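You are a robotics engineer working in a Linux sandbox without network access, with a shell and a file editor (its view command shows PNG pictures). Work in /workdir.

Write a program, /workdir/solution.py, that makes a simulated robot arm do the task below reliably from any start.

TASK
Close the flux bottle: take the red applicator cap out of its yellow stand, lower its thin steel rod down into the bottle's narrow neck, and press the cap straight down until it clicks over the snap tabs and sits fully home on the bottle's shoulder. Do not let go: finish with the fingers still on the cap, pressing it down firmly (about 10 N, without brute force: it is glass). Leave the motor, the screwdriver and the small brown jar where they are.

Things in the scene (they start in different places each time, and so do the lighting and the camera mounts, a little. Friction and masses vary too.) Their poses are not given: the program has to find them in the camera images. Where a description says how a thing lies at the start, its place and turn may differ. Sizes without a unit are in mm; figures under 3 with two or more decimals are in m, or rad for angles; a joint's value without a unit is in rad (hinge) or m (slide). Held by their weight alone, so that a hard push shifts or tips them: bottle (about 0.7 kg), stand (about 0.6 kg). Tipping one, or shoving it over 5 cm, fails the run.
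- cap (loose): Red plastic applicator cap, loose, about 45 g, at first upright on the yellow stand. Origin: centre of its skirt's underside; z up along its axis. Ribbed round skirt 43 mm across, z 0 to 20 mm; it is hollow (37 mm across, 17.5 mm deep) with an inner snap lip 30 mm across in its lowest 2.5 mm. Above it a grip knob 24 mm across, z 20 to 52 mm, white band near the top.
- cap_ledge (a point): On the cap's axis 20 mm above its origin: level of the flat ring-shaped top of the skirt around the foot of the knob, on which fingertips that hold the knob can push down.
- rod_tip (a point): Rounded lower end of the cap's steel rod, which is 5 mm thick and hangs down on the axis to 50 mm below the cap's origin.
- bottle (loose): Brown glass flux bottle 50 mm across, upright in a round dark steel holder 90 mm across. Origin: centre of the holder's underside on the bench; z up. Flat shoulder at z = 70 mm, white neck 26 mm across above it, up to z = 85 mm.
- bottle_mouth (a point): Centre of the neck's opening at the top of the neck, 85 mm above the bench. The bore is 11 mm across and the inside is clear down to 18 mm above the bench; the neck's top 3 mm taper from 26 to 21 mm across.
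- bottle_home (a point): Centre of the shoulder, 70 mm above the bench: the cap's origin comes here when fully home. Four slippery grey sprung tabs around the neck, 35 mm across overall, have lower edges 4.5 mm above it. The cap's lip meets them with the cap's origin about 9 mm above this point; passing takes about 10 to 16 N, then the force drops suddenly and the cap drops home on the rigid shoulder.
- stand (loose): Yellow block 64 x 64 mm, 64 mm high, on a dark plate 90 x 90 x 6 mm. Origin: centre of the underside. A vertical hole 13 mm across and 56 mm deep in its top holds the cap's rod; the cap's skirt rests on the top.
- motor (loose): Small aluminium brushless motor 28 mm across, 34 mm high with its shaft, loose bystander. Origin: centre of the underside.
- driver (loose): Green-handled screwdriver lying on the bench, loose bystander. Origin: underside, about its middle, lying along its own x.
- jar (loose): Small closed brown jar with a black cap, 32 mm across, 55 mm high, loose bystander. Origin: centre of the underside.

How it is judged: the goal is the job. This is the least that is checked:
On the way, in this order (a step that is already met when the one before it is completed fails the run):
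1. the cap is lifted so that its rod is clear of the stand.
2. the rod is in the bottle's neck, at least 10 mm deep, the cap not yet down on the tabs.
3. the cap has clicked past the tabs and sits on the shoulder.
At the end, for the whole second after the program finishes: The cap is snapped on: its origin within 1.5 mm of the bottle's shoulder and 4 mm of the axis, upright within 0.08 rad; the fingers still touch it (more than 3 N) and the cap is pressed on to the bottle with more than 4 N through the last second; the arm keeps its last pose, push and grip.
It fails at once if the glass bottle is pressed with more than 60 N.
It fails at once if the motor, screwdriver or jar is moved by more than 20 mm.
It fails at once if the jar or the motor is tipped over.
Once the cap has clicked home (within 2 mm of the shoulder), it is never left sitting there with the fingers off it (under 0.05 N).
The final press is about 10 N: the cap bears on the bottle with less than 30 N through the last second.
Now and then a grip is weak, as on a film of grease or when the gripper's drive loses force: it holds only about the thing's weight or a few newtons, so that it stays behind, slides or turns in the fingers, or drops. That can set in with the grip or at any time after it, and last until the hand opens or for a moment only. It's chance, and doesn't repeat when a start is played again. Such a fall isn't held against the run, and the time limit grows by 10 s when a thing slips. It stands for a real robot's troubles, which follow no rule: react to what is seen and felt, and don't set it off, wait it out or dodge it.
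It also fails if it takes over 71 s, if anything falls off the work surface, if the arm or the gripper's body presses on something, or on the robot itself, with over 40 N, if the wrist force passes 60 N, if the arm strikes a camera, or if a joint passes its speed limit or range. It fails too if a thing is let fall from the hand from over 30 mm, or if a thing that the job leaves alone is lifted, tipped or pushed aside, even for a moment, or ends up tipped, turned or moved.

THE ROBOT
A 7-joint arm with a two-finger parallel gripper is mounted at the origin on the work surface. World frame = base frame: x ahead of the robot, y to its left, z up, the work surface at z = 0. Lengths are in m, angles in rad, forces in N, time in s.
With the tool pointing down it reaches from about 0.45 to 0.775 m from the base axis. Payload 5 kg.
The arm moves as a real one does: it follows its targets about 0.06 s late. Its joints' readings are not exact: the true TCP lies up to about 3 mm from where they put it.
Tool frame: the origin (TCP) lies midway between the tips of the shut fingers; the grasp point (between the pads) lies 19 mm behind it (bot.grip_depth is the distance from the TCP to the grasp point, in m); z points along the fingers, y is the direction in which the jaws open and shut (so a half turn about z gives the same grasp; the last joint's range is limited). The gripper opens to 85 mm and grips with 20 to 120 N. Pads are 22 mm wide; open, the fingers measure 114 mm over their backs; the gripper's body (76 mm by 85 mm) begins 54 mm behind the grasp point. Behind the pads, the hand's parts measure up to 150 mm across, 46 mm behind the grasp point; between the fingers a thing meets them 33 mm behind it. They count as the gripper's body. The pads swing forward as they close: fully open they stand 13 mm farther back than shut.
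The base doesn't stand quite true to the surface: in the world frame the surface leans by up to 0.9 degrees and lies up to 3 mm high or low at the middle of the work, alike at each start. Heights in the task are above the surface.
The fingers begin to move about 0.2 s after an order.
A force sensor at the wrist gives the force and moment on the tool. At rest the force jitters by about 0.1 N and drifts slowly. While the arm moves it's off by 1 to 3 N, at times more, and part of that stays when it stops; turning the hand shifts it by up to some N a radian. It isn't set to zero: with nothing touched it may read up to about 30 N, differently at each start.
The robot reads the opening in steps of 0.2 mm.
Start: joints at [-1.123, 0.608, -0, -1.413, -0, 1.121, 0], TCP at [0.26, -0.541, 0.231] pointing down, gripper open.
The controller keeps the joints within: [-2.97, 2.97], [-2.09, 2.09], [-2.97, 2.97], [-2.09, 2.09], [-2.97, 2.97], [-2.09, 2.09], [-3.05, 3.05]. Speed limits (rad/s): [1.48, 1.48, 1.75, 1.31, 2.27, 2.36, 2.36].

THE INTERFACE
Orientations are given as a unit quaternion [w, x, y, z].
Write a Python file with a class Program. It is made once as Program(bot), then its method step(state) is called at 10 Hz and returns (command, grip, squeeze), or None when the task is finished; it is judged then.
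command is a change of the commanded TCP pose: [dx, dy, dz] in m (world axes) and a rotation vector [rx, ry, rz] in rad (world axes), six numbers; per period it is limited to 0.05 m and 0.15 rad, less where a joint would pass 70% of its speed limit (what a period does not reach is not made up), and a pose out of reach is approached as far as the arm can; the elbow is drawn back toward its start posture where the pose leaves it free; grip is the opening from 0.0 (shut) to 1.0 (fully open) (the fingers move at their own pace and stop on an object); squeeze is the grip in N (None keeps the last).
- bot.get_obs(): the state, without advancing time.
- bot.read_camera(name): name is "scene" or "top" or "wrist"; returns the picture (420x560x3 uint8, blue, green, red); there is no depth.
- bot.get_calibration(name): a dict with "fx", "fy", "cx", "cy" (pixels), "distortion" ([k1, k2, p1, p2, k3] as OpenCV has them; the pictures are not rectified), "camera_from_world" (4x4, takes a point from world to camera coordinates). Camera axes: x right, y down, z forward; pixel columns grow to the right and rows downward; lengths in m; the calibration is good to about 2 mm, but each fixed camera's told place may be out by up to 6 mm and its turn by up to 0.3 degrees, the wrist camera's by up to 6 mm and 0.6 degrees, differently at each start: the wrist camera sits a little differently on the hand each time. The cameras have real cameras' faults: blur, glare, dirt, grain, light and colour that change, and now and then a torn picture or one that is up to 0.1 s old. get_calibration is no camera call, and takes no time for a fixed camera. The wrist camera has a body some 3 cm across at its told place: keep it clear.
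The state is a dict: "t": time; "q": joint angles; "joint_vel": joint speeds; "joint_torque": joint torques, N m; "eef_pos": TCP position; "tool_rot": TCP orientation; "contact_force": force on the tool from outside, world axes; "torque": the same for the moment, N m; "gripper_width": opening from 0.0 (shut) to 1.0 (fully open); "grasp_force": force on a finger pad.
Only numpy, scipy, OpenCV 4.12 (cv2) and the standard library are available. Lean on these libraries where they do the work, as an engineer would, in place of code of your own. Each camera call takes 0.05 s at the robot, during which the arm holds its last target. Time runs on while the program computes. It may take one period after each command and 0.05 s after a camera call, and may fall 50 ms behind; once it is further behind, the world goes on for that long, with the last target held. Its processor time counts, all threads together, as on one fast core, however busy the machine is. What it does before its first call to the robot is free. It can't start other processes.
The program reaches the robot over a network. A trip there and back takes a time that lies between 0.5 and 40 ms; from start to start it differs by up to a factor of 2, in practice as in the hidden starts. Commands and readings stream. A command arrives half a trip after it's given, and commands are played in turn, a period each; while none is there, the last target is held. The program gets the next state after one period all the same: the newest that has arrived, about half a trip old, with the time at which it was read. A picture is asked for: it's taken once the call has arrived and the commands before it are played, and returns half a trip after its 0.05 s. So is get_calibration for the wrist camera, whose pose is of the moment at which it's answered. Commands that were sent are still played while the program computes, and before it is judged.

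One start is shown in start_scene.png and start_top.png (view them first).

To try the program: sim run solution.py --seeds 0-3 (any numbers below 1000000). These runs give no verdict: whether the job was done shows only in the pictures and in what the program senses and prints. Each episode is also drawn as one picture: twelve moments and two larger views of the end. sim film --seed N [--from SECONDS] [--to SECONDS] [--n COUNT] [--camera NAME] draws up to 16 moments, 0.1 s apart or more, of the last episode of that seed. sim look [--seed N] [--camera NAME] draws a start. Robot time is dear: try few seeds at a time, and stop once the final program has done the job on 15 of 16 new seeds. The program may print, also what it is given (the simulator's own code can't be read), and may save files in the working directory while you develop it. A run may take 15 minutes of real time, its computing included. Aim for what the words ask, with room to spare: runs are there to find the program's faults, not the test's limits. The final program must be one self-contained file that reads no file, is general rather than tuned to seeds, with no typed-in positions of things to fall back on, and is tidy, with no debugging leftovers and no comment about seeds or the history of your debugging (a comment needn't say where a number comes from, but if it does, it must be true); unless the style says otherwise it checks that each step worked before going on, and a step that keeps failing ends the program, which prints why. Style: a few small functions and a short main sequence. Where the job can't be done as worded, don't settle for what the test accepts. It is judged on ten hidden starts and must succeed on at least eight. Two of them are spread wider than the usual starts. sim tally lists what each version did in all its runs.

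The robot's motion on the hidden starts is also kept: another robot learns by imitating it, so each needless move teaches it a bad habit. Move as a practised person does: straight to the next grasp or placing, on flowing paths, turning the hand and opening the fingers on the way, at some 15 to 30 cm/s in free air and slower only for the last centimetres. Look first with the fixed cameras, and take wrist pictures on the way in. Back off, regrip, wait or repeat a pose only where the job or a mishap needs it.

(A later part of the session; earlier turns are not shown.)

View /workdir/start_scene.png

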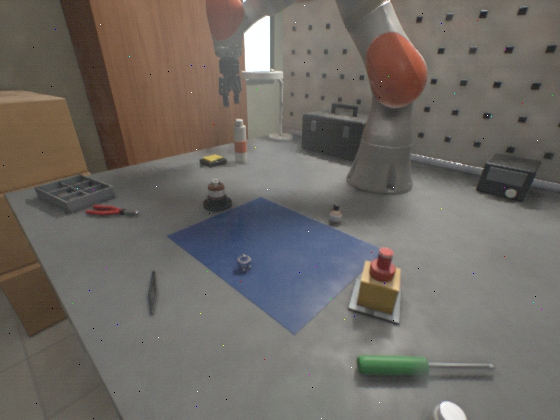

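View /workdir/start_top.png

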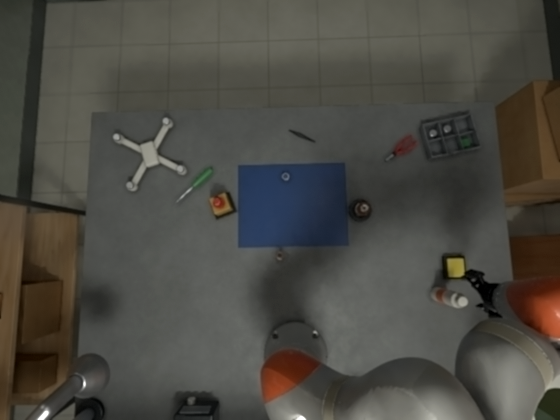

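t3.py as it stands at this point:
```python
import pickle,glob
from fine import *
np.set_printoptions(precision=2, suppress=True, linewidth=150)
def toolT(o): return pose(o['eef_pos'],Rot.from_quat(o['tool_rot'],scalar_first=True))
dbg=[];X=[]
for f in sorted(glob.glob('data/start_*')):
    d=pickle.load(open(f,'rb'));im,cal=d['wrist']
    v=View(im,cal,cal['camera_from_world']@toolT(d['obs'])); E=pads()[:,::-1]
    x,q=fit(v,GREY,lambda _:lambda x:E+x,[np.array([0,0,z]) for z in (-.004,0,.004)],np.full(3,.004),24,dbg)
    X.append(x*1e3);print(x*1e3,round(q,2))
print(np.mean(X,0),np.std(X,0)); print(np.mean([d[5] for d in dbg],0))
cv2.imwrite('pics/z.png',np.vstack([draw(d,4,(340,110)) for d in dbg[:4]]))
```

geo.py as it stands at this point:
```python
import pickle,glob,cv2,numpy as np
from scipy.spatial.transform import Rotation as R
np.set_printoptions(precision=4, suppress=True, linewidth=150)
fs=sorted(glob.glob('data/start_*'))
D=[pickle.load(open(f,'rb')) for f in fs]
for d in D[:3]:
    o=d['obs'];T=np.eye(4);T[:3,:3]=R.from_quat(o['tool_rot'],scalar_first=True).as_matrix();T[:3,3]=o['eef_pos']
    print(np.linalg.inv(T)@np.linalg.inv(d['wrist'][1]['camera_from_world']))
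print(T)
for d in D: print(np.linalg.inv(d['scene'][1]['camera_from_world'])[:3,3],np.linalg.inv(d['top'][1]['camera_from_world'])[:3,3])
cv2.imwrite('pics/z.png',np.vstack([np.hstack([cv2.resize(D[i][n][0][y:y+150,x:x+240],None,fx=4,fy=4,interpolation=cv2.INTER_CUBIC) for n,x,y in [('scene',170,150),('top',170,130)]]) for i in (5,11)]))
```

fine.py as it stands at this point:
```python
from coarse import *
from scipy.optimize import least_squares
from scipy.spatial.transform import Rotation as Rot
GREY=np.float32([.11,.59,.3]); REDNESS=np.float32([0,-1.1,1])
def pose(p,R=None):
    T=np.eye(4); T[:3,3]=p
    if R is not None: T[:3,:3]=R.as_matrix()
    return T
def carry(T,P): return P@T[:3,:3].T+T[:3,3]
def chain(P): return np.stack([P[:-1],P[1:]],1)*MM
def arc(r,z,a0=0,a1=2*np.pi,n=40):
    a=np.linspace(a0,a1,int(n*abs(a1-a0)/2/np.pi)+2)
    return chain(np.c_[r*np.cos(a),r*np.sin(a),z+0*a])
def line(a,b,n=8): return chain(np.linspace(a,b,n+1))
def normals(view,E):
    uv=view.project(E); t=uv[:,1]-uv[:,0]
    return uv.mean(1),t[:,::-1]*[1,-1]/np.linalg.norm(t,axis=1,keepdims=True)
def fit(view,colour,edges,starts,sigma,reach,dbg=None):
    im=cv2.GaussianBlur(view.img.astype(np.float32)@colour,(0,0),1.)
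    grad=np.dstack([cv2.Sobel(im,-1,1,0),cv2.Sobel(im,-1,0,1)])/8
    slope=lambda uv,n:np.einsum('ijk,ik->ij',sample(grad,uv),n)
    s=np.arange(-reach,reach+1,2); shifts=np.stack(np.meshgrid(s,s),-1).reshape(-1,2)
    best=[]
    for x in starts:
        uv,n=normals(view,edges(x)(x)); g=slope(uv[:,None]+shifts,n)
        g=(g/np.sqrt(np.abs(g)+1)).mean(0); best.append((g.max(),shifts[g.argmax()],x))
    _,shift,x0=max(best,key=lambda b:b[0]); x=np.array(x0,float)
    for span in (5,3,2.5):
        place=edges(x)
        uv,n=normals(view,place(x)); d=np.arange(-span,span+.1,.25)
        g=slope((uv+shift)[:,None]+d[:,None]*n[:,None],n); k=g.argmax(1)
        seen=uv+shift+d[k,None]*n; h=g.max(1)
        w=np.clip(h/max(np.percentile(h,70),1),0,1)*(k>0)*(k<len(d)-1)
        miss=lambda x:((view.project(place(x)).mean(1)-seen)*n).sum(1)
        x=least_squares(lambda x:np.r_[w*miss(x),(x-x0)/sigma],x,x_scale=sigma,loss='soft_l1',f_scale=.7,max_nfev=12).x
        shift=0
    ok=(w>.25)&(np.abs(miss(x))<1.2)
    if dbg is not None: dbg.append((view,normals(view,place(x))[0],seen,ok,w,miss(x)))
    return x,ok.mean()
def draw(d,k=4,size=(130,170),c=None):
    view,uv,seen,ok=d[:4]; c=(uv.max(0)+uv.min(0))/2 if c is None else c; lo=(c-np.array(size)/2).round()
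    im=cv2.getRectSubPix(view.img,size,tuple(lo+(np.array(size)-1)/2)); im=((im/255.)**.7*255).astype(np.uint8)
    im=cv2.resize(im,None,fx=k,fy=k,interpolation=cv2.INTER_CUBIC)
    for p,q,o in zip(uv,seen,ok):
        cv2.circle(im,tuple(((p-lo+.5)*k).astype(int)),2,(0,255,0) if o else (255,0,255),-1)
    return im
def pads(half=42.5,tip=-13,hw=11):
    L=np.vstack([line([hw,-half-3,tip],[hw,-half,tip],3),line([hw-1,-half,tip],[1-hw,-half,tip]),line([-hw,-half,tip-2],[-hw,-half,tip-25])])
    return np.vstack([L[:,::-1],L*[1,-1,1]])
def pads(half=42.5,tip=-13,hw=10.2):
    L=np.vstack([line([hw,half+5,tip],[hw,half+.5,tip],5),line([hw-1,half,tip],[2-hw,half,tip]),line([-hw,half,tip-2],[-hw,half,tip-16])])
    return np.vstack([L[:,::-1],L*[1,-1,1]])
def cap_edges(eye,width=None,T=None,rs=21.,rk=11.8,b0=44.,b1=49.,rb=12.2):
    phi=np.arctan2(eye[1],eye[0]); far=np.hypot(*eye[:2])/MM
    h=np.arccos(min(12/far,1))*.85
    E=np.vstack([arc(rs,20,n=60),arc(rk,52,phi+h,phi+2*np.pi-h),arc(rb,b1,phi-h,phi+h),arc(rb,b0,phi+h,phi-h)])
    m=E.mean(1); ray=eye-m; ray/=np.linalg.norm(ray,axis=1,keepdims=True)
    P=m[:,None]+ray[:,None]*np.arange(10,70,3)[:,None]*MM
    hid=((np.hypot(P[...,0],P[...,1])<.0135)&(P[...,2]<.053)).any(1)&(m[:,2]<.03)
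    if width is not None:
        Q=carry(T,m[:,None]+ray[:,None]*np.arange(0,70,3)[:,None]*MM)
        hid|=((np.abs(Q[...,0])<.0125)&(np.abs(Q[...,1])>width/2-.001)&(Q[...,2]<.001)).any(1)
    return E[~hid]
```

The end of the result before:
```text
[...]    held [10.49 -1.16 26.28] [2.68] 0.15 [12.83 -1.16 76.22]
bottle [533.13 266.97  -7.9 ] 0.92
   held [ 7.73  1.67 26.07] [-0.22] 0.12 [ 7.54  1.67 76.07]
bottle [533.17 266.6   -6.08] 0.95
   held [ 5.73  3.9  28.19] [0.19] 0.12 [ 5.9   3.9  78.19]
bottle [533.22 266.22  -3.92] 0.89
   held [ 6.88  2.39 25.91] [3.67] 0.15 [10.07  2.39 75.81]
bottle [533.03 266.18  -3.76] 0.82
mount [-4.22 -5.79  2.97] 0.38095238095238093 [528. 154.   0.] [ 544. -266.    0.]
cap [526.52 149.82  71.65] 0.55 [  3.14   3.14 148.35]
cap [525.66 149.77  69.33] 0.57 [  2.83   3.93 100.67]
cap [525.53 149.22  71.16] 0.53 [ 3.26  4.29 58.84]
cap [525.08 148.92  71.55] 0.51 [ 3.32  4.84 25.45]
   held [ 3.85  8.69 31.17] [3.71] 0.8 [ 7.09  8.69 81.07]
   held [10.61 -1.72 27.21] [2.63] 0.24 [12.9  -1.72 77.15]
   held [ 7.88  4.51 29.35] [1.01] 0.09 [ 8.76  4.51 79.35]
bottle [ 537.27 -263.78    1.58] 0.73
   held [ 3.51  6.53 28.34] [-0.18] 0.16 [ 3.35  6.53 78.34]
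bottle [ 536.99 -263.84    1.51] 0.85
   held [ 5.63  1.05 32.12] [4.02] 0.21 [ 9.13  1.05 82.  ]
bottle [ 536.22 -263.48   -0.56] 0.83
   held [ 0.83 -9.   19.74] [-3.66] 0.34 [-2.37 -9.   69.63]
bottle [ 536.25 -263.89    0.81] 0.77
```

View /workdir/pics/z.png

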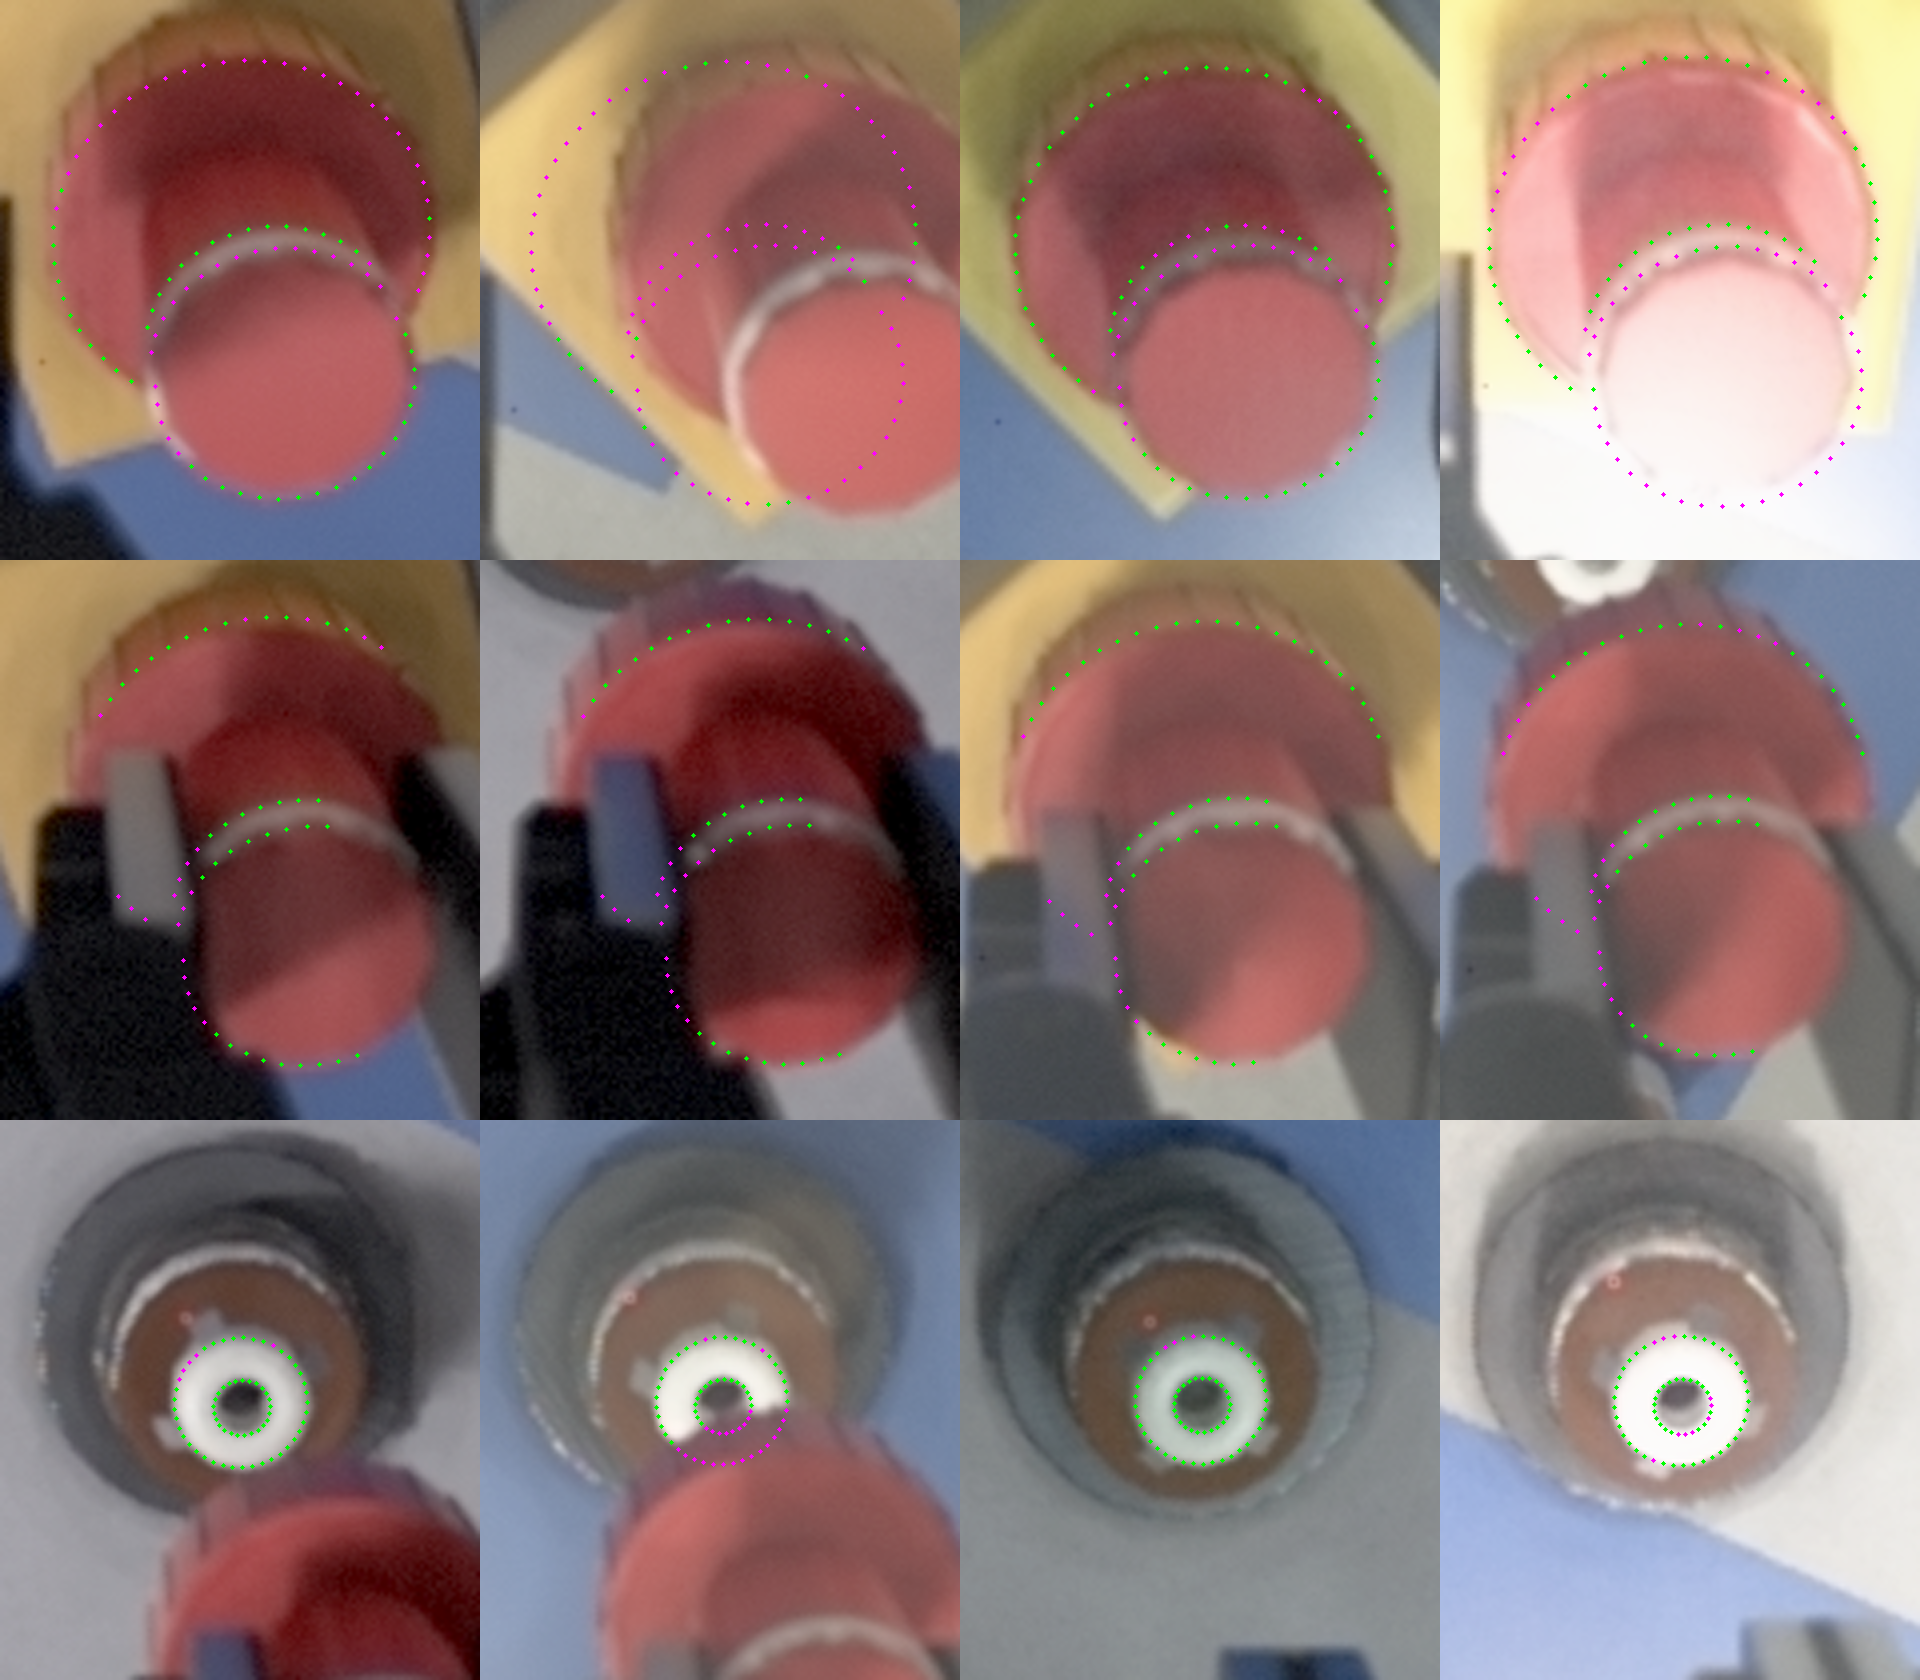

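```bash
cd /workdir; sed -i 's/E=pads()\[:,::-1\]/E=pads()/' t3.py t4.py; python3 t3.py | tail -22
cat > t5.py <<'E'
import pickle,glob
from fine import *
import fine
np.set_printoptions(precision=2, suppress=True, linewidth=150)
def toolT(o): return pose(o['eef_pos'],Rot.from_quat(o['tool_rot'],scalar_first=True))
inv=np.linalg.inv
S=[]
for f in sorted(glob.glob('data/g_*')):
    d=pickle.load(open(f,'rb'));P=d['pics'];p=P[0]
    M=p['cal']['camera_from_world']@toolT(p['st']); E=pads()
    x,q=fit(View(p['img'],p['cal'],M),GREY,lambda _:lambda x:E+x,[np.array([0,0,z]) for z in (-.004,0,.004)],np.full(3,.004),24)
    M=M@pose(x); S.append(([View(p['img'],p['cal'],M@inv(toolT(p['st']))) for p in P[1:5]],d['c']+[0,0,.068]))
g=np.array([20.7,11.3,44,48.]); X=[s[1] for s in S]
def geom(g,eye,ref):
    phi=np.arctan2(ref[1],ref[0]); h=np.arccos(min(.012/np.hypot(*ref[:2]),1))*.85
    return np.vstack([arc(g[0],20,phi-2.2,phi+2.2,n=60),arc(g[1],52,phi+h,phi+2*np.pi-h),arc(12.2,g[3],phi-h,phi+h),arc(12.2,g[2],phi+h,phi-h)])
for it in range(4):
    obs=[]
    for k,(V,_) in enumerate(S):
        for v in V:
            ref=v.eye-X[k]; E=geom(g,0,ref); db=[]
            x,q=fit(v,REDNESS,lambda _:lambda x:E+x,[X[k]],np.full(3,.006),20,db)
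            if it==3: print(k,x*1e3,round(q,2))
            obs.append((k,v,ref,db[0][2],normals(v,E+x)[1],db[0][4]))
        X[k]=x
    def res(y): return np.concatenate([w*((v.project(geom(y[:4],0,ref)+y[4+3*k:7+3*k]*MM).mean(1)-seen)*n).sum(1) for k,v,ref,seen,n,w in obs])
    y=least_squares(res,np.r_[g,np.ravel(X)*1e3],loss='soft_l1',f_scale=.5).x; g=y[:4]; print(g,y[4:])
E
python3 t5.py
```

```text
[-5.54  2.38 -1.78] 0.93
[-4.52 -3.51 -1.32] 0.98
[2.06 1.88 2.11] 0.98
[-0.89  0.6   4.47] 0.93
[-6.87  1.39  0.34] 0.93
[-1.87  0.69 -2.8 ] 0.98
[-2.3  -1.19 -1.75] 0.98
[-2.59  2.45 -4.36] 1.0
[-2.39  2.94 -1.91] 0.98
[-3.99 -1.69 -1.45] 0.88
[-5.42 -3.24  2.39] 0.88
[-7.12  2.11  1.08] 1.0
[-2.42  3.47 -3.62] 1.0
[-0.49  0.04 -4.12] 1.0
[-5.    1.94 -1.24] 1.0
[-1.59 -4.96 -3.98] 1.0
[-3.18  0.33 -1.12] [2.4  2.46 2.49]
[ 0.06  0.03 -0.11  0.09  0.39  0.06 -0.28 -0.28 -0.08 -0.13 -0.14 -0.08  0.39  0.7   0.17  0.09  0.06  0.14  0.11  0.17  0.16 -0.33 -0.28  0.09
  0.42  0.73  0.28  0.01  0.03  0.03  0.09 -0.    0.04  0.18  0.3  -0.14  0.05 -0.2  -0.13 -0.06 -0.03  0.15]
[21.27 11.18 44.72 49.9 ] [ 522.69 -252.13   65.57  438.37  145.65   65.92  636.57 -132.14   62.91  533.36  151.64   66.33]
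[21.39 11.24 44.68 52.18] [ 522.49 -251.96   64.94  437.88  146.07   64.69  636.38 -131.93   62.27  533.13  151.86   65.36]
[21.47 11.28 44.58 53.02] [ 522.28 -251.73   64.34  437.86  146.1    64.51  636.13 -131.68   61.59  533.01  151.99   64.87]
0 [ 522.61 -251.25   64.52] 0.59
0 [ 522.45 -251.46   64.12] 0.76
0 [ 522.35 -251.83   64.56] 0.83
0 [ 521.77 -251.58   63.62] 0.79
1 [437.42 146.23  63.65] 0.69
1 [437.57 146.23  63.61] 0.81
1 [438.04 145.98  64.9 ] 0.88
1 [438.17 145.92  65.05] 0.85
2 [ 636.28 -130.98   60.61] 0.55
2 [ 636.18 -131.26   60.78] 0.69
2 [ 636.07 -131.67   61.43] 0.81
2 [ 636.14 -132.06   62.11] 0.92
3 [533.5  153.14  63.03] 0.63
3 [532.98 152.7   62.95] 0.8
3 [532.78 152.12  64.26] 0.83
3 [532.56 151.64  64.99] 0.68
[21.46 11.27 44.56 53.45] [ 522.28 -251.73   64.38  437.91  146.06   64.58  636.14 -131.68   61.57  533.05  151.94   65.12]
```

```bash
cd /workdir; cat > t6.py <<'E'
import pickle,glob
from fine import *
np.set_printoptions(precision=2, suppress=True, linewidth=150)
def toolT(o): return pose(o['eef_pos'],Rot.from_quat(o['tool_rot'],scalar_first=True))
inv=np.linalg.inv
S=[];PALE=np.float32([.5,1,-1.0])
for k,f in enumerate(sorted(glob.glob('data/g_*'))):
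    d=pickle.load(open(f,'rb'));P=d['pics'];p=P[0]
    M=p['cal']['camera_from_world']@toolT(p['st']); E=pads()
    x,q=fit(View(p['img'],p['cal'],M),GREY,lambda _:lambda x:E+x,[np.array([0,0,z]) for z in (-.004,0,.004)],np.full(3,.004),24)
    M=M@pose(x); S.append(([View(p['img'],p['cal'],M@inv(toolT(p['st']))) for p in P[7:[9,8,11,11][k]]],d['b']))
    for p in P[5:11] if k<2 else []:
            v2=View(p['img'],p['cal'],M)
            H=lambda x:pose(x[:3],Rot.from_euler('xy',[np.pi,x[3]]))
            def ed(x):
                E=cap_edges(carry(inv(H(x)),v2.eye),.024,H(x),rs=21.45,rk=11.3,b0=44.6,b1=53.3); return lambda x:carry(H(x),E)
            x,q=fit(v2,REDNESS,ed,[np.array([0,0,.032,0])],np.array([.005,.005,.005,.1]),20); print('   held',x[:3]*1e3,np.degrees(x[3:]),round(q,2),carry(H(x),np.array([0,0,-.05]))*1e3)
g=np.array([5.5,12.8,81,25,60,25]); X=[s[1] for s in S]
def geom(g,ref):
    phi=np.arctan2(ref[1],ref[0])
    return np.vstack([arc(g[0],85,n=24)[:,::-1],arc(g[1],g[2]),arc(g[3],g[4],phi+1.4,phi-1.4,n=60),arc(g[5],68,phi-1.7,phi+1.7-2*np.pi,n=60)])
for it in range(4):
    obs=[];db=[]
    for k,(V,_) in enumerate(S):
        for v in V:
            ref=v.eye-X[k]; E=geom(g,ref)
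            x,q=fit(v,PALE,lambda _:lambda x:E+x,[X[k]],np.full(3,.006),20,db)
            if it==3: print(k,x*1e3,round(q,2))
            obs.append((k,v,ref,db[-1][2],normals(v,E+x)[1],db[-1][4]))
        X[k]=x
    def res(y): return np.r_[np.concatenate([w*((v.project(geom(y[:6],ref)+y[6+3*k:9+3*k]*MM).mean(1)-seen)*n).sum(1) for k,v,ref,seen,n,w in obs]),(y[3]-25.2)*5]
    y=least_squares(res,np.r_[g,np.ravel(X)*1e3],loss='soft_l1',f_scale=.5).x; g=y[:6]; print(g,y[6:])
cv2.imwrite('pics/z.png',np.hstack([draw(db[i],5,(90,90)) for i in (1,2,4,8)]))
E
python3 t6.py
```

View /workdir/pics/z.png

```text
   held [-2.1  -0.45 32.51] [-0.68] 0.72 [-2.69 -0.45 82.51]
   held [-2.01 -0.4  32.6 ] [-0.53] 0.75 [-2.47 -0.4  82.6 ]
   held [-1.81 -0.11 33.27] [-0.01] 0.83 [-1.83 -0.11 83.27]
   held [-1.73 -0.06 33.32] [0.1] 0.82 [-1.65 -0.06 83.32]
   held [-1.65 -0.11 33.46] [0.32] 0.79 [-1.36 -0.11 83.46]
   held [-1.36 -0.05 33.52] [0.72] 0.8 [-0.73 -0.05 83.52]
   held [ 5.42  0.07 31.7 ] [0.64] 0.85 [ 5.98  0.07 81.69]
   held [ 5.19 -0.3  34.28] [-0.33] 0.85 [ 4.9  -0.3  84.28]
   held [ 5.74 -0.44 33.81] [0.15] 0.77 [ 5.88 -0.44 83.81]
   held [ 5.76 -0.39 33.87] [0.22] 0.78 [ 5.95 -0.39 83.87]
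   held [ 5.75 -0.39 33.91] [0.21] 0.74 [ 5.94 -0.39 83.91]
   held [ 5.33 -0.32 34.22] [-0.13] 0.88 [ 5.22 -0.32 84.22]
[ 5.27 12.72 83.19 24.24 56.78 24.8 ] [ 510.64  288.43   -7.35  534.91 -129.36   -7.97  527.3   249.23   -5.79  544.79 -261.78   -3.61]
[ 5.25 12.69 83.23 24.22 56.8  24.72] [ 510.64  288.37   -7.1   535.04 -129.51   -7.01  527.35  249.16   -5.39  544.86 -261.81   -3.37]
[ 5.25 12.68 83.27 24.21 56.95 24.7 ] [ 510.68  288.34   -6.97  535.1  -129.56   -6.72  527.38  249.11   -5.23  544.92 -261.86   -3.16]
0 [510.82 288.42  -7.13] 0.74
0 [510.59 288.23  -6.79] 0.75
1 [ 535.05 -129.52   -7.1 ] 0.76
2 [527.32 249.67  -7.02] 0.99
2 [527.35 249.36  -6.12] 1.0
2 [527.43 249.    -4.91] 0.98
2 [527.33 248.78  -4.43] 0.93
3 [ 545.54 -261.7    -2.28] 0.79
3 [ 545.38 -261.96   -1.86] 0.88
3 [ 544.67 -261.74   -3.82] 0.93
3 [ 544.57 -261.96   -3.61] 0.9
[ 5.25 12.68 83.26 24.19 56.91 24.7 ] [ 510.69  288.3    -6.82  535.11 -129.57   -6.66  527.39  249.12   -5.21  544.93 -261.9    -3.03]
```

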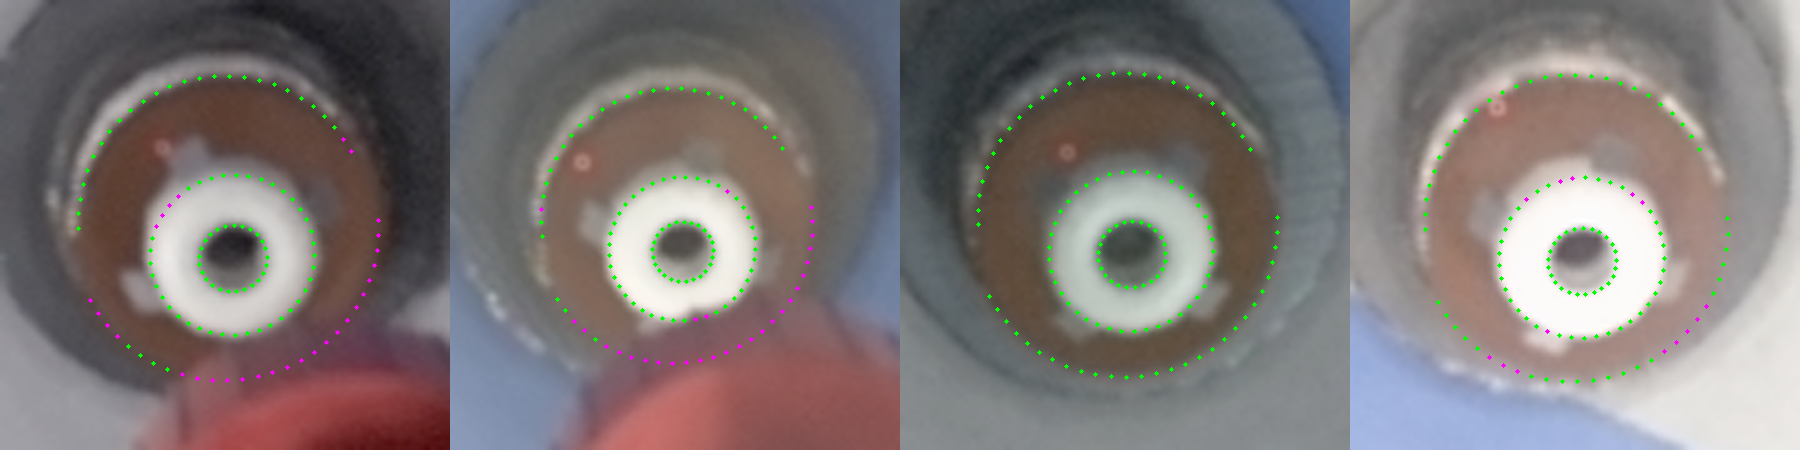

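```bash
cd /workdir; cat > solution.py <<'E'
"""Close the flux bottle: take the cap from its stand, thread its rod into the neck, press it home."""
import cv2
import numpy as np
from scipy.interpolate import BSpline
from scipy.optimize import least_squares
from scipy.spatial.transform import Rotation

MM = 1e-3
DT = 0.1
UP = np.array([0.0, 0.0, 1.0])

# The cap is placed by its ledge, the bottle by its mouth.
STAND_TOP, MOUTH_HEIGHT = 64 * MM, 85 * MM
SKIRT, ROD_TIP = 20 * MM, 70 * MM            # below the ledge
ON_TABS, HOME = 14 * MM, 5 * MM              # the ledge above the mouth
FINGER_GAP = 1.5 * MM                        # fingertips above the ledge

FAST, ACCEL = 0.28, 0.6
TURN_RADIUS = 0.28                           # path length that a radian of turning counts for
INNER_REACH = 0.44
OPEN, SQUEEZE = 0.6, 40.0

# Stacked cylinders (radius, bottom, top in mm; colour) for the fixed cameras.
BENCH, DARK, WHITE = (140, 125, 110), (35, 35, 35), (200, 200, 200)
BROWN, RED, YELLOW = (45, 60, 100), (55, 55, 190), (65, 160, 205)
BOTTLE = [(53, 0, 0, BENCH), (45, 0, 8, DARK), (28, 8, 32, DARK), (25, 32, 38, BROWN),
          (25, 38, 59, WHITE), (24, 59, 69, BROWN), (13, 70, 84, WHITE), (4, 85, 85, BROWN)]
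CAP_ON_STAND = [(60, 0, 0, BENCH), (50, 0, 6, DARK), (36, 6, 64, YELLOW), (21.5, 64, 84, RED), (12, 84, 116, RED)]

# Weights of blue, green and red.
GREY, REDNESS, PALENESS = np.float32([[0.1, 0.6, 0.3], [0, -1.1, 1], [0.5, 1, -1]])
OPPONENT = np.float32([[0.33, 0.33, 0.33], [0, -1.5, 1.5], [-1, 1, 0]])


class Failure(Exception):
    """The job cannot go on."""


class Mishap(Exception):
    """The cap has to be taken anew."""


# ---------------------------------------------------------------- geometry

def frame(position, rotation=Rotation.identity()):
    T = np.eye(4)
    T[:3, :3], T[:3, 3] = rotation.as_matrix(), position
    return T


def apply(T, points):
    return points @ T[:3, :3].T + T[:3, 3]


def hand_frame(pose):
    """A pose is x, y, z, yaw, tilt; the tilt swings the fingers from straight down toward the yaw."""
    return frame(pose[:3], Rotation.from_euler("ZYX", [pose[3], -pose[4], np.pi]))


def cap_frame(pose):
    return frame(pose[:3], Rotation.from_euler("ZY", [pose[3], -pose[4]]))


def held_frame(hold):
    """A hold is the ledge's place in the tool frame and the cap's turn between the pads."""
    return frame(hold[:3], Rotation.from_euler("YX", [hold[3], np.pi]))


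def segments(points_mm):
    return np.stack([points_mm[:-1], points_mm[1:]], axis=1) * MM


def line(a, b, count=8):
    return segments(np.linspace(a, b, count + 1))


def arc(radius, z, start=0.0, stop=2 * np.pi):
    a = np.linspace(start, stop, int((3 + radius / 3) * abs(stop - start)) + 2)
    return segments(np.c_[radius * np.cos(a), radius * np.sin(a), np.full_like(a, z)])


def sight_lines(edges, eye, first_mm, last_mm):
    """Points on the way from each edge to the eye, in mm."""
    middle = edges.mean(axis=1, keepdims=True)
    ray = (eye - middle) / np.linalg.norm(eye - middle, axis=2, keepdims=True)
    return middle / MM + ray * np.arange(first_mm, last_mm, 3)[:, None]


def swoop(start, goal, rise, drop):
    """A path that leaves straight up, keeps off the robot's base and arrives straight down."""
    up = np.r_[UP, 0, 0]
    knots = np.array([start, start + rise * up, start + rise * up, goal + drop * up, goal + drop * up, goal])
    lead = min(0.3, 0.06 / max(np.linalg.norm((goal - start)[:2]), MM)) * (goal - start) * (1 - up)
    knots[2] += lead
    knots[3] -= lead
    path = BSpline([0, 0, 0, 0, 0.3, 0.7, 1, 1, 1, 1], knots, 3)(np.linspace(0, 1, 100))
    across = (goal - start)[:2]
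    share = (path[:, :2] - start[:2]) @ across / max(across @ across, MM ** 2)
    radius = np.linalg.norm(path[:, :2], axis=1)
    lack = max(min(INNER_REACH, radius[0], radius[-1]) - radius.min(), 0)
    path[:, :2] *= (1 + 4 * share * (1 - share) * lack / radius)[:, None]
    return path


# ---------------------------------------------------------------- vision

class View:
    """A picture and the camera that took it."""

    def __init__(self, image, lens, camera_from_scene):
        self.image, self.lens, self.T = image.astype(np.float32), lens, camera_from_scene
        self.eye = np.linalg.inv(self.T)[:3, 3]

    def project(self, points):
        lens, p = self.lens, apply(self.T, points)
        k1, k2, _, _, k3 = lens["distortion"]
        xy = p[..., :2] / p[..., 2:]
        r2 = (xy ** 2).sum(axis=-1, keepdims=True)
        return xy * (1 + r2 * (k1 + r2 * (k2 + r2 * k3))) * [lens["fx"], lens["fy"]] + [lens["cx"], lens["cy"]]


def sample(image, pixels):
    return cv2.remap(image, pixels.astype(np.float32), None, cv2.INTER_LINEAR, borderMode=cv2.BORDER_REPLICATE)


def render(view, model, place):
    """Template, mask and the template's corner relative to the pixel of the place."""
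    outlines = [view.project(np.vstack([arc(r, z)[:, 0] for z in (z0, z1)]) + place) for r, z0, z1, _ in model]
    corner = np.vstack(outlines).min(axis=0) - 1
    width, height = np.ceil(np.vstack(outlines).max(axis=0) + 2 - corner).astype(int)
    canvas = np.full((3 * height, 3 * width, 4), (*model[0][3], 0), np.uint8)
    for outline, part in zip(outlines, model):
        hull = cv2.convexHull(np.int32(np.round(3 * (outline - corner) + 1)))
        cv2.fillConvexPoly(canvas, hull, (*part[3], 255))
    canvas = cv2.GaussianBlur(cv2.resize(canvas, (width, height), interpolation=cv2.INTER_AREA), (0, 0), 0.7)
    return np.float32(canvas[..., :3]), np.uint8(canvas[..., 3] > 128), corner - view.project(place)


def likeness(view, model, tile):
    """How well the model matches the picture at each place of a tile of the bench."""
    template, mask, offset = render(view, model, tile.mean(axis=(0, 1)))
    pixels = view.project(tile) + offset
    corner = pixels.min(axis=(0, 1)) - 4
    size = (pixels.max(axis=(0, 1)) + 4 - corner).astype(int) + mask.shape[::-1]
    patch = cv2.getRectSubPix(view.image, size.tolist(), (corner + (size - 1) / 2).tolist())
    score = cv2.matchTemplate(cv2.transform(patch, OPPONENT), cv2.transform(template, OPPONENT),
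                              cv2.TM_CCOEFF_NORMED, mask=mask)
    score = np.nan_to_num(score, posinf=0, neginf=0)
    return sample((score + cv2.dilate(score, np.ones((5, 5)))) / 2, pixels - corner)


BENCH_GRID = np.moveaxis(np.mgrid[0.33:0.81:0.002, -0.48:0.48:0.002, 0:1][..., 0], 0, -1)


def locate(views, model):
    """The place on the bench where the fixed cameras see the model, or None."""
    tiles = [np.array_split(row, 6, axis=1) for row in np.array_split(BENCH_GRID, 3)]
    score = np.mean([np.block([[likeness(v, model, t) for t in row] for row in tiles]) for v in views], axis=0)
    return BENCH_GRID.reshape(-1, 3)[score.argmax()] if score.max() > 0.5 else None


def edge_pixels(view, edges):
    """Each edge's middle in the picture, and its normal toward the side that should be brighter."""
    ends = view.project(edges)
    along = ends[:, 1] - ends[:, 0]
    return ends.mean(axis=1), along[:, ::-1] * [1, -1] / np.linalg.norm(along, axis=1, keepdims=True)


def fit_edges(view, colour, visible, placing, guesses, spread, reach=24):
    """Fit the parameters x that lay the edges visible(x), moved by placing(x), on the picture's edges.

    Returns x and the share of the edges that were found.
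    """
    channel = cv2.GaussianBlur(view.image @ colour, (0, 0), 1.0)
    gradient = np.dstack([cv2.Sobel(channel, -1, 1, 0), cv2.Sobel(channel, -1, 0, 1)]) / 8
    shifts = np.mgrid[-reach:reach + 1:2, -reach:reach + 1:2].reshape(2, -1).T

    def slopes(pixels, normals):
        return np.einsum("ijk,ik->ij", sample(gradient, pixels), normals)

    def best_shift(x):
        pixels, normals = edge_pixels(view, apply(placing(x), visible(x)))
        slope = slopes(pixels[:, None] + shifts, normals)
        score = (slope / np.sqrt(np.abs(slope) + 1)).mean(axis=0)
        return score.max(), shifts[score.argmax()], x

    _, shift, guess = max(map(best_shift, guesses), key=lambda found: found[0])
    x = guess
    for span in (5, 3, 2.5):
        edges, steps = visible(x), np.arange(-span, span + 0.1, 0.25)
        pixels, normals = edge_pixels(view, apply(placing(x), edges))
        slope = slopes((pixels + shift)[:, None] + steps[:, None] * normals[:, None], normals)
        offset, strength = steps[slope.argmax(axis=1)], slope.max(axis=1)
        seen = pixels + shift + offset[:, None] * normals
        weight = np.clip(strength / max(np.percentile(strength, 70), 1), 0, 1) * (np.abs(offset) < span)

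        def misses(y):
            return ((view.project(apply(placing(y), edges)).mean(axis=1) - seen) * normals).sum(axis=1)

        x = least_squares(lambda y: np.r_[weight * misses(y), (y - guess) / spread], x,
                          x_scale=spread, loss="soft_l1", f_scale=0.7, max_nfev=8).x
        shift = 0
    return x, np.mean((weight > 0.25) & (np.abs(misses(x)) < 1.2))


def fit_mount(view):
    """How far the open pads appear from their true place in the tool frame, or None."""
    pad = np.vstack([line([10.2, 47.5, -13], [10.2, 43, -13], 5), line([9, 42.5, -13], [-8, 42.5, -13]),
                     line([-10.2, 42.5, -15], [-10.2, 42.5, -29])])
    pads = np.vstack([pad[:, ::-1], pad * [1, -1, 1]])
    shift, found = fit_edges(view, GREY, lambda x: pads, frame, [z * MM * UP for z in (-4, 0, 4)], np.full(3, 4 * MM), 30)
    return shift if found > 0.65 else None


def cap_edges(eye):
    """The outline of the cap's red faces as seen from an eye in the cap's frame."""
    facing = np.arctan2(eye[1], eye[0])
    half = 0.85 * np.arccos(min(12 * MM / np.hypot(*eye[:2]), 1))
    ledge = arc(21.45, 0)
    way = sight_lines(ledge, eye, 6, 70)
    behind_knob = ((np.hypot(way[..., 0], way[..., 1]) < 13.5) & (way[..., 2] < 33)).any(axis=1)
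    return np.vstack([ledge[~behind_knob], arc(11.3, 32), arc(12.2, 24.6, facing + half, facing - half)])


def fit_cap(view, guess):
    """The pose of the free cap near a guess, or None."""
    def visible(x):
        return cap_edges(apply(np.linalg.inv(cap_frame(x)), view.eye))

    spread = np.r_[np.full(3, 6 * MM), 1e-3, 1e-3]
    pose, found = fit_edges(view, REDNESS, visible, cap_frame, [guess], spread)
    return pose if found > 0.5 else None


def fit_hold(view, guess):
    """How the cap sits between the pads, from a view in the tool frame, or None."""
    def visible(x):
        edges = cap_edges(apply(np.linalg.inv(held_frame(x)), view.eye))
        way = sight_lines(apply(held_frame(x), edges), view.eye, 0, 70)
        return edges[~((np.abs(way[..., 0]) < 12.5) & (np.abs(way[..., 1]) > 11) & (way[..., 2] < 1)).any(axis=1)]

    hold, found = fit_edges(view, REDNESS, visible, held_frame, [guess], np.array([3 * MM, MM, 3 * MM, 0.05]))
    return hold if found > 0.5 else None


def fit_mouth(view, guess):
    """The centre of the bottle's mouth near a guess, or None."""
    facing = np.arctan2(*(view.eye - guess)[1::-1])
    edges = np.vstack([arc(5.3, 0)[:, ::-1], arc(12.7, -2), arc(24.2, -28, facing + 1.4, facing - 1.4),
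                       arc(24.7, -17, facing - 1.7, facing + 1.7 - 2 * np.pi)])
    mouth, found = fit_edges(view, PALENESS, lambda x: edges, frame, [guess], np.full(3, 5 * MM))
    return mouth if found > 0.5 else None


# ---------------------------------------------------------------- the robot

class Robot:
    """The commanded pose, the senses, and motions as generators of one command a period."""

    def __init__(self, bot):
        self.bot, self.state = bot, bot.get_obs()
        hand = self.hand(self.state)
        self.pose = np.r_[hand[:3, 3], np.arctan2(hand[1, 0], hand[0, 0]), 0.0]
        self.speed, self.grip = 0.0, 1.0
        self.lens = bot.get_calibration("wrist")
        self.camera_from_tool = self.lens["camera_from_world"] @ hand

    @staticmethod
    def hand(state):
        return frame(state["eef_pos"], Rotation.from_quat(state["tool_rot"], scalar_first=True))

    def fixed_views(self):
        lenses = {name: self.bot.get_calibration(name) for name in ("scene", "top")}
        return [View(self.bot.read_camera(name), lens, lens["camera_from_world"]) for name, lens in lenses.items()]

    def wrist_views(self):
        """One wrist picture, as a view of the world and as a view of the tool frame."""
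        image = self.bot.read_camera("wrist")
        tool_from_world = np.linalg.inv(self.hand(self.bot.get_obs()))
        return (View(image, self.lens, self.camera_from_tool @ tool_from_world),
                View(image, self.lens, self.camera_from_tool))

    def step_to(self, pose):
        turn = Rotation.from_matrix(hand_frame(pose)[:3, :3] @ hand_frame(self.pose)[:3, :3].T)
        shift, self.pose = pose[:3] - self.pose[:3], pose
        self.speed = np.linalg.norm(shift) / DT
        yield np.r_[shift, turn.as_rotvec()], self.grip, SQUEEZE

    def nudge(self, shift=np.zeros(3)):
        yield from self.step_to(self.pose + np.r_[shift, 0, 0])

    def follow(self, path, speed=FAST, end_speed=0.0):
        path = np.vstack([self.pose, path])
        gaps = np.linalg.norm(np.diff(path, axis=0) * [1, 1, 1, TURN_RADIUS, TURN_RADIUS], axis=1)
        along, stations, v = np.r_[0, np.cumsum(gaps)], [0.0], self.speed
        while stations[-1] < along[-1] - 0.1 * MM:
            braking = np.sqrt(end_speed ** 2 + 2 * ACCEL * (along[-1] - stations[-1]))
            v = min(speed, v + ACCEL * DT, max(braking - ACCEL * DT / 2, end_speed, 0.01))
            stations.append(stations[-1] + v * DT)
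        for station in stations[1:]:
            s = station * along[-1] / stations[-1]
            yield from self.step_to(np.array([np.interp(s, along, column) for column in path.T]))


# ---------------------------------------------------------------- the steps

def survey(robot):
    """Find the cap and the bottle with the fixed cameras, and true the wrist camera against the pads."""
    for _ in range(4):
        views = robot.fixed_views()
        shift = fit_mount(robot.wrist_views()[1])
        stand, bottle = locate(views, CAP_ON_STAND), locate(views, BOTTLE)
        if shift is not None and stand is not None and bottle is not None:
            robot.camera_from_tool = robot.camera_from_tool @ frame(shift)
            return stand + (STAND_TOP + SKIRT) * UP, bottle + MOUTH_HEIGHT * UP
    raise Failure("the cameras do not show the cap, the bottle and the fingertips")


def sight(robot, measure, what):
    """Sink on while taking wrist pictures, until two of them give the same measurement."""
    earlier = []
    for count in range(8):
        now = measure(*robot.wrist_views())
        if now is not None:
            for other in earlier:
                if np.all(np.abs(now - other)[:3] < np.array([1.2, 1.2, 3]) * MM):
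                    return (now + other) / 2
            earlier.append(now)
        yield from robot.nudge(-UP * (8 * MM if count < 2 else 0))
    raise Mishap(f"no clear sight of the {what}")


def settle_on(start, goal):
    """A descent that takes up its sideways correction early."""
    s = np.linspace(0, 1, 20)[:, None]
    early = np.sin(np.pi / 2 * np.minimum(s / 0.6, 1)) ** 2
    return start + (goal - start) * np.where([0, 0, 1, 0, 0], s, early)


def close_bottle(robot):
    ledge, mouth = survey(robot)
    yaw = robot.pose[3]
    robot.grip = OPEN
    yield from robot.follow(swoop(robot.pose, np.r_[ledge + 0.08 * UP, yaw, 0], 0, 0.05), end_speed=0.08)
    cap = yield from sight(robot, lambda world, tool: fit_cap(world, np.r_[ledge, yaw, 0]), "cap")
    print('cap', cap, ledge)
    yield from robot.follow(settle_on(robot.pose, np.r_[cap[:3] + FINGER_GAP * UP, yaw, 0]), 0.15)
    robot.grip = 0
    while robot.state['grasp_force'] < 30:
        yield from robot.nudge()
    yield from robot.follow([robot.pose + np.r_[0.055 * UP, 0, 0]], end_speed=0.2)
    yield from robot.follow(swoop(robot.pose, np.r_[mouth + 0.135 * UP, yaw, 0], 0.08, 0.03), end_speed=0.08)

    def measure(world, tool):
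        m, h = fit_mouth(world, mouth), fit_hold(tool, np.array([0, 0, FINGER_GAP, 0]))
        print(m, h)
        return None if m is None or h is None else np.r_[m, h]
    x = yield from sight(robot, measure, "mouth")
    mouth, hold = x[:3], x[3:]
    tip = apply(hand_frame(np.r_[0, 0, 0, yaw, 0]) @ held_frame(hold), -ROD_TIP * UP)
    yield from robot.follow(settle_on(robot.pose, np.r_[mouth - tip + 0.008 * UP, yaw, 0]), 0.15, 0.015)
    f0 = robot.state['contact_force']
    for i in range(400):
        depth = mouth[2] - (robot.pose[2] + tip[2])
        f = robot.state['contact_force'] - f0
        if f[2] > 24 or (f[2] > 5 and depth < 0.04): break
        yield from robot.nudge(-UP * DT * (0.01 if depth < 0.004 else 0.05 if depth < 0.044 else 0.003))
    for i in range(10):
        yield from robot.nudge()


class Program:
    def __init__(self, bot):
        cv2.setNumThreads(1)
        self.robot = Robot(bot)
        self.job = close_bottle(self.robot)

    def step(self, state):
        self.robot.state = state
        try:
            return next(self.job, None)
        except (Failure, Mishap) as failure:
            print("Stopped:", failure)
            return None
E
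cat > harness.txt <<'E'

import pickle,time,builtins
np.set_printoptions(precision=4, suppress=True, linewidth=170)
_P=Program
class Spy:
    def __init__(s,bot): s.bot=bot; s.pics=[]
    def __getattr__(s,n): return getattr(s.bot,n)
    def read_camera(s,n):
        a=s.bot.get_obs(); im=s.bot.read_camera(n)
        s.pics.append(dict(name=n,img=im,st0=a,st=s.bot.get_obs(),cal=None if n=='wrist' else s.bot.get_calibration(n))); return im
FITS=[]
def _wrap(name):
    f=globals()[name]
    def g(*a,**k):
        r=f(*a,**k); FITS.append((name,len(SPY[0].pics)-1,r,[x for x in a if isinstance(x,np.ndarray)])); return r
    globals()[name]=g
SPY=[]
for _n in [n for n in list(globals()) if n.startswith('fit_') or n=='locate']: _wrap(_n)
class Program(_P):
    def __init__(s,bot):
        s.spy=Spy(bot); SPY[:]=[s.spy]; FITS.clear(); super().__init__(s.spy); s.log=[]
    def where(s):
        g=s.job; n=[]
        while g is not None and getattr(g,'gi_frame',None) is not None: n.append(g.gi_code.co_name); g=g.gi_yieldfrom
        return '/'.join(n[1:-1])
    def step(s,st):
        try: r=super().step(st)
        except Exception:
            import traceback; print(traceback.format_exc()); r=None
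        r=HOOK(s,st,r)
        s.log.append(dict(st,cmd=s.robot.pose.copy(),where=s.where()))
        if r is None or (st['t']>68 and not hasattr(s,'sv')):
            s.sv=1; fn='/workdir/data/r_%d.pkl'%int(time.time()*1000%1e8); print(fn)
            pickle.dump(dict(pics=s.spy.pics,log=s.log,fits=FITS,M=s.robot.camera_from_tool,lens=s.robot.lens),open(fn,'wb'))
        return r
def HOOK(s,st,r): return r
E
cat > show.py <<'E'
import pickle,sys,numpy as np
np.set_printoptions(precision=1, suppress=True, linewidth=170,floatmode='fixed')
d=pickle.load(open(sys.argv[1],'rb')); a=float(sys.argv[2]); b=float(sys.argv[3]); k=int(sys.argv[4]) if len(sys.argv)>4 else 1
L=d['log']
for s in L[::k]:
    if a<=s['t']<=b: print('%.2f'%s['t'],s['eef_pos']*1e3,'cz %.1f'%(s['cmd'][2]*1e3),'w %.1f g %.0f'%(s['gripper_width']*85,s['grasp_force']),s['contact_force']-L[0]['contact_force'],(s['torque']-L[0]['torque'])*100,s['where'])
E
cat solution.py harness.txt > dev.py; sim run dev.py --seeds 0-3
```

```text
seed 0: stopped at 5.03 s: the force at the wrist passed 60 N (5.03 s, 0.42 s of it while the program computed)
  peaks (forces smoothed over 0.04 s; joint_speed as a share of its limit): {'wrist_N': 60.55, 'joint_speed': 0.43}
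  printed:
    cap [ 0.5328  0.1525  0.0798 -1.123  -0.0001] [0.528 0.154 0.084]
seed 1: ran (10.06 s, 0.53 s of it while the program computed)
  peaks (forces smoothed over 0.04 s; joint_speed as a share of its limit): {'wrist_N': 23.16, 'joint_speed': 0.35}
  printed:
    cap [ 0.6361 -0.1313  0.0779 -1.123   0.0001] [ 0.638 -0.128  0.084]
    [0.527  0.2496 0.0756] [-0.0015 -0.006  -0.0028 -0.0768]
    [0.5271 0.2492 0.0764] [-0.0015 -0.006  -0.0026 -0.0736]
    /workdir/data/r_15855333.pkl
seed 2: ran (16.81 s, 0.61 s of it while the program computed)
  peaks (forces smoothed over 0.04 s; joint_speed as a share of its limit): {'wrist_N': 54.09, 'joint_speed': 0.38}
  printed:
    cap [ 0.4378  0.146   0.081  -1.123  -0.    ] [0.444 0.154 0.084]
    [ 0.5354 -0.1298  0.0781] [ 0.0018 -0.0012 -0.0019 -0.0336]
    [ 0.5351 -0.1296  0.0749] [ 0.0016 -0.001  -0.0014 -0.0356]
    [ 0.535  -0.1294  0.0765] None
    [ 0.5351 -0.1294  0.0787] [ 0.0018 -0.0011 -0.002  -0.0371]
    /workdir/data/r_15871317.pkl
seed 3: ran (15.45 s, 0.59 s of it while the program computed)
  peaks (forces smoothed over 0.04 s; joint_speed as a share of its limit): {'wrist_N': 47.7, 'joint_speed': 0.32}
  printed:
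    cap [ 0.5223 -0.2514  0.08   -1.123  -0.    ] [ 0.52  -0.256  0.084]
    [0.5105 0.2884 0.0756] [-0.     -0.0003 -0.0011 -0.0219]
    [0.5103 0.2881 0.0753] [ 0.0001 -0.0004 -0.0016 -0.0289]
    /workdir/data/r_15870704.pkl
seed 0 drawn, picture: /workdir/pics/film_24_0.png
seed 1 drawn, picture: /workdir/pics/film_24_1.png
seed 2 drawn, picture: /workdir/pics/film_24_2.png
seed 3 drawn, picture: /workdir/pics/film_24_3.png
4 run
```

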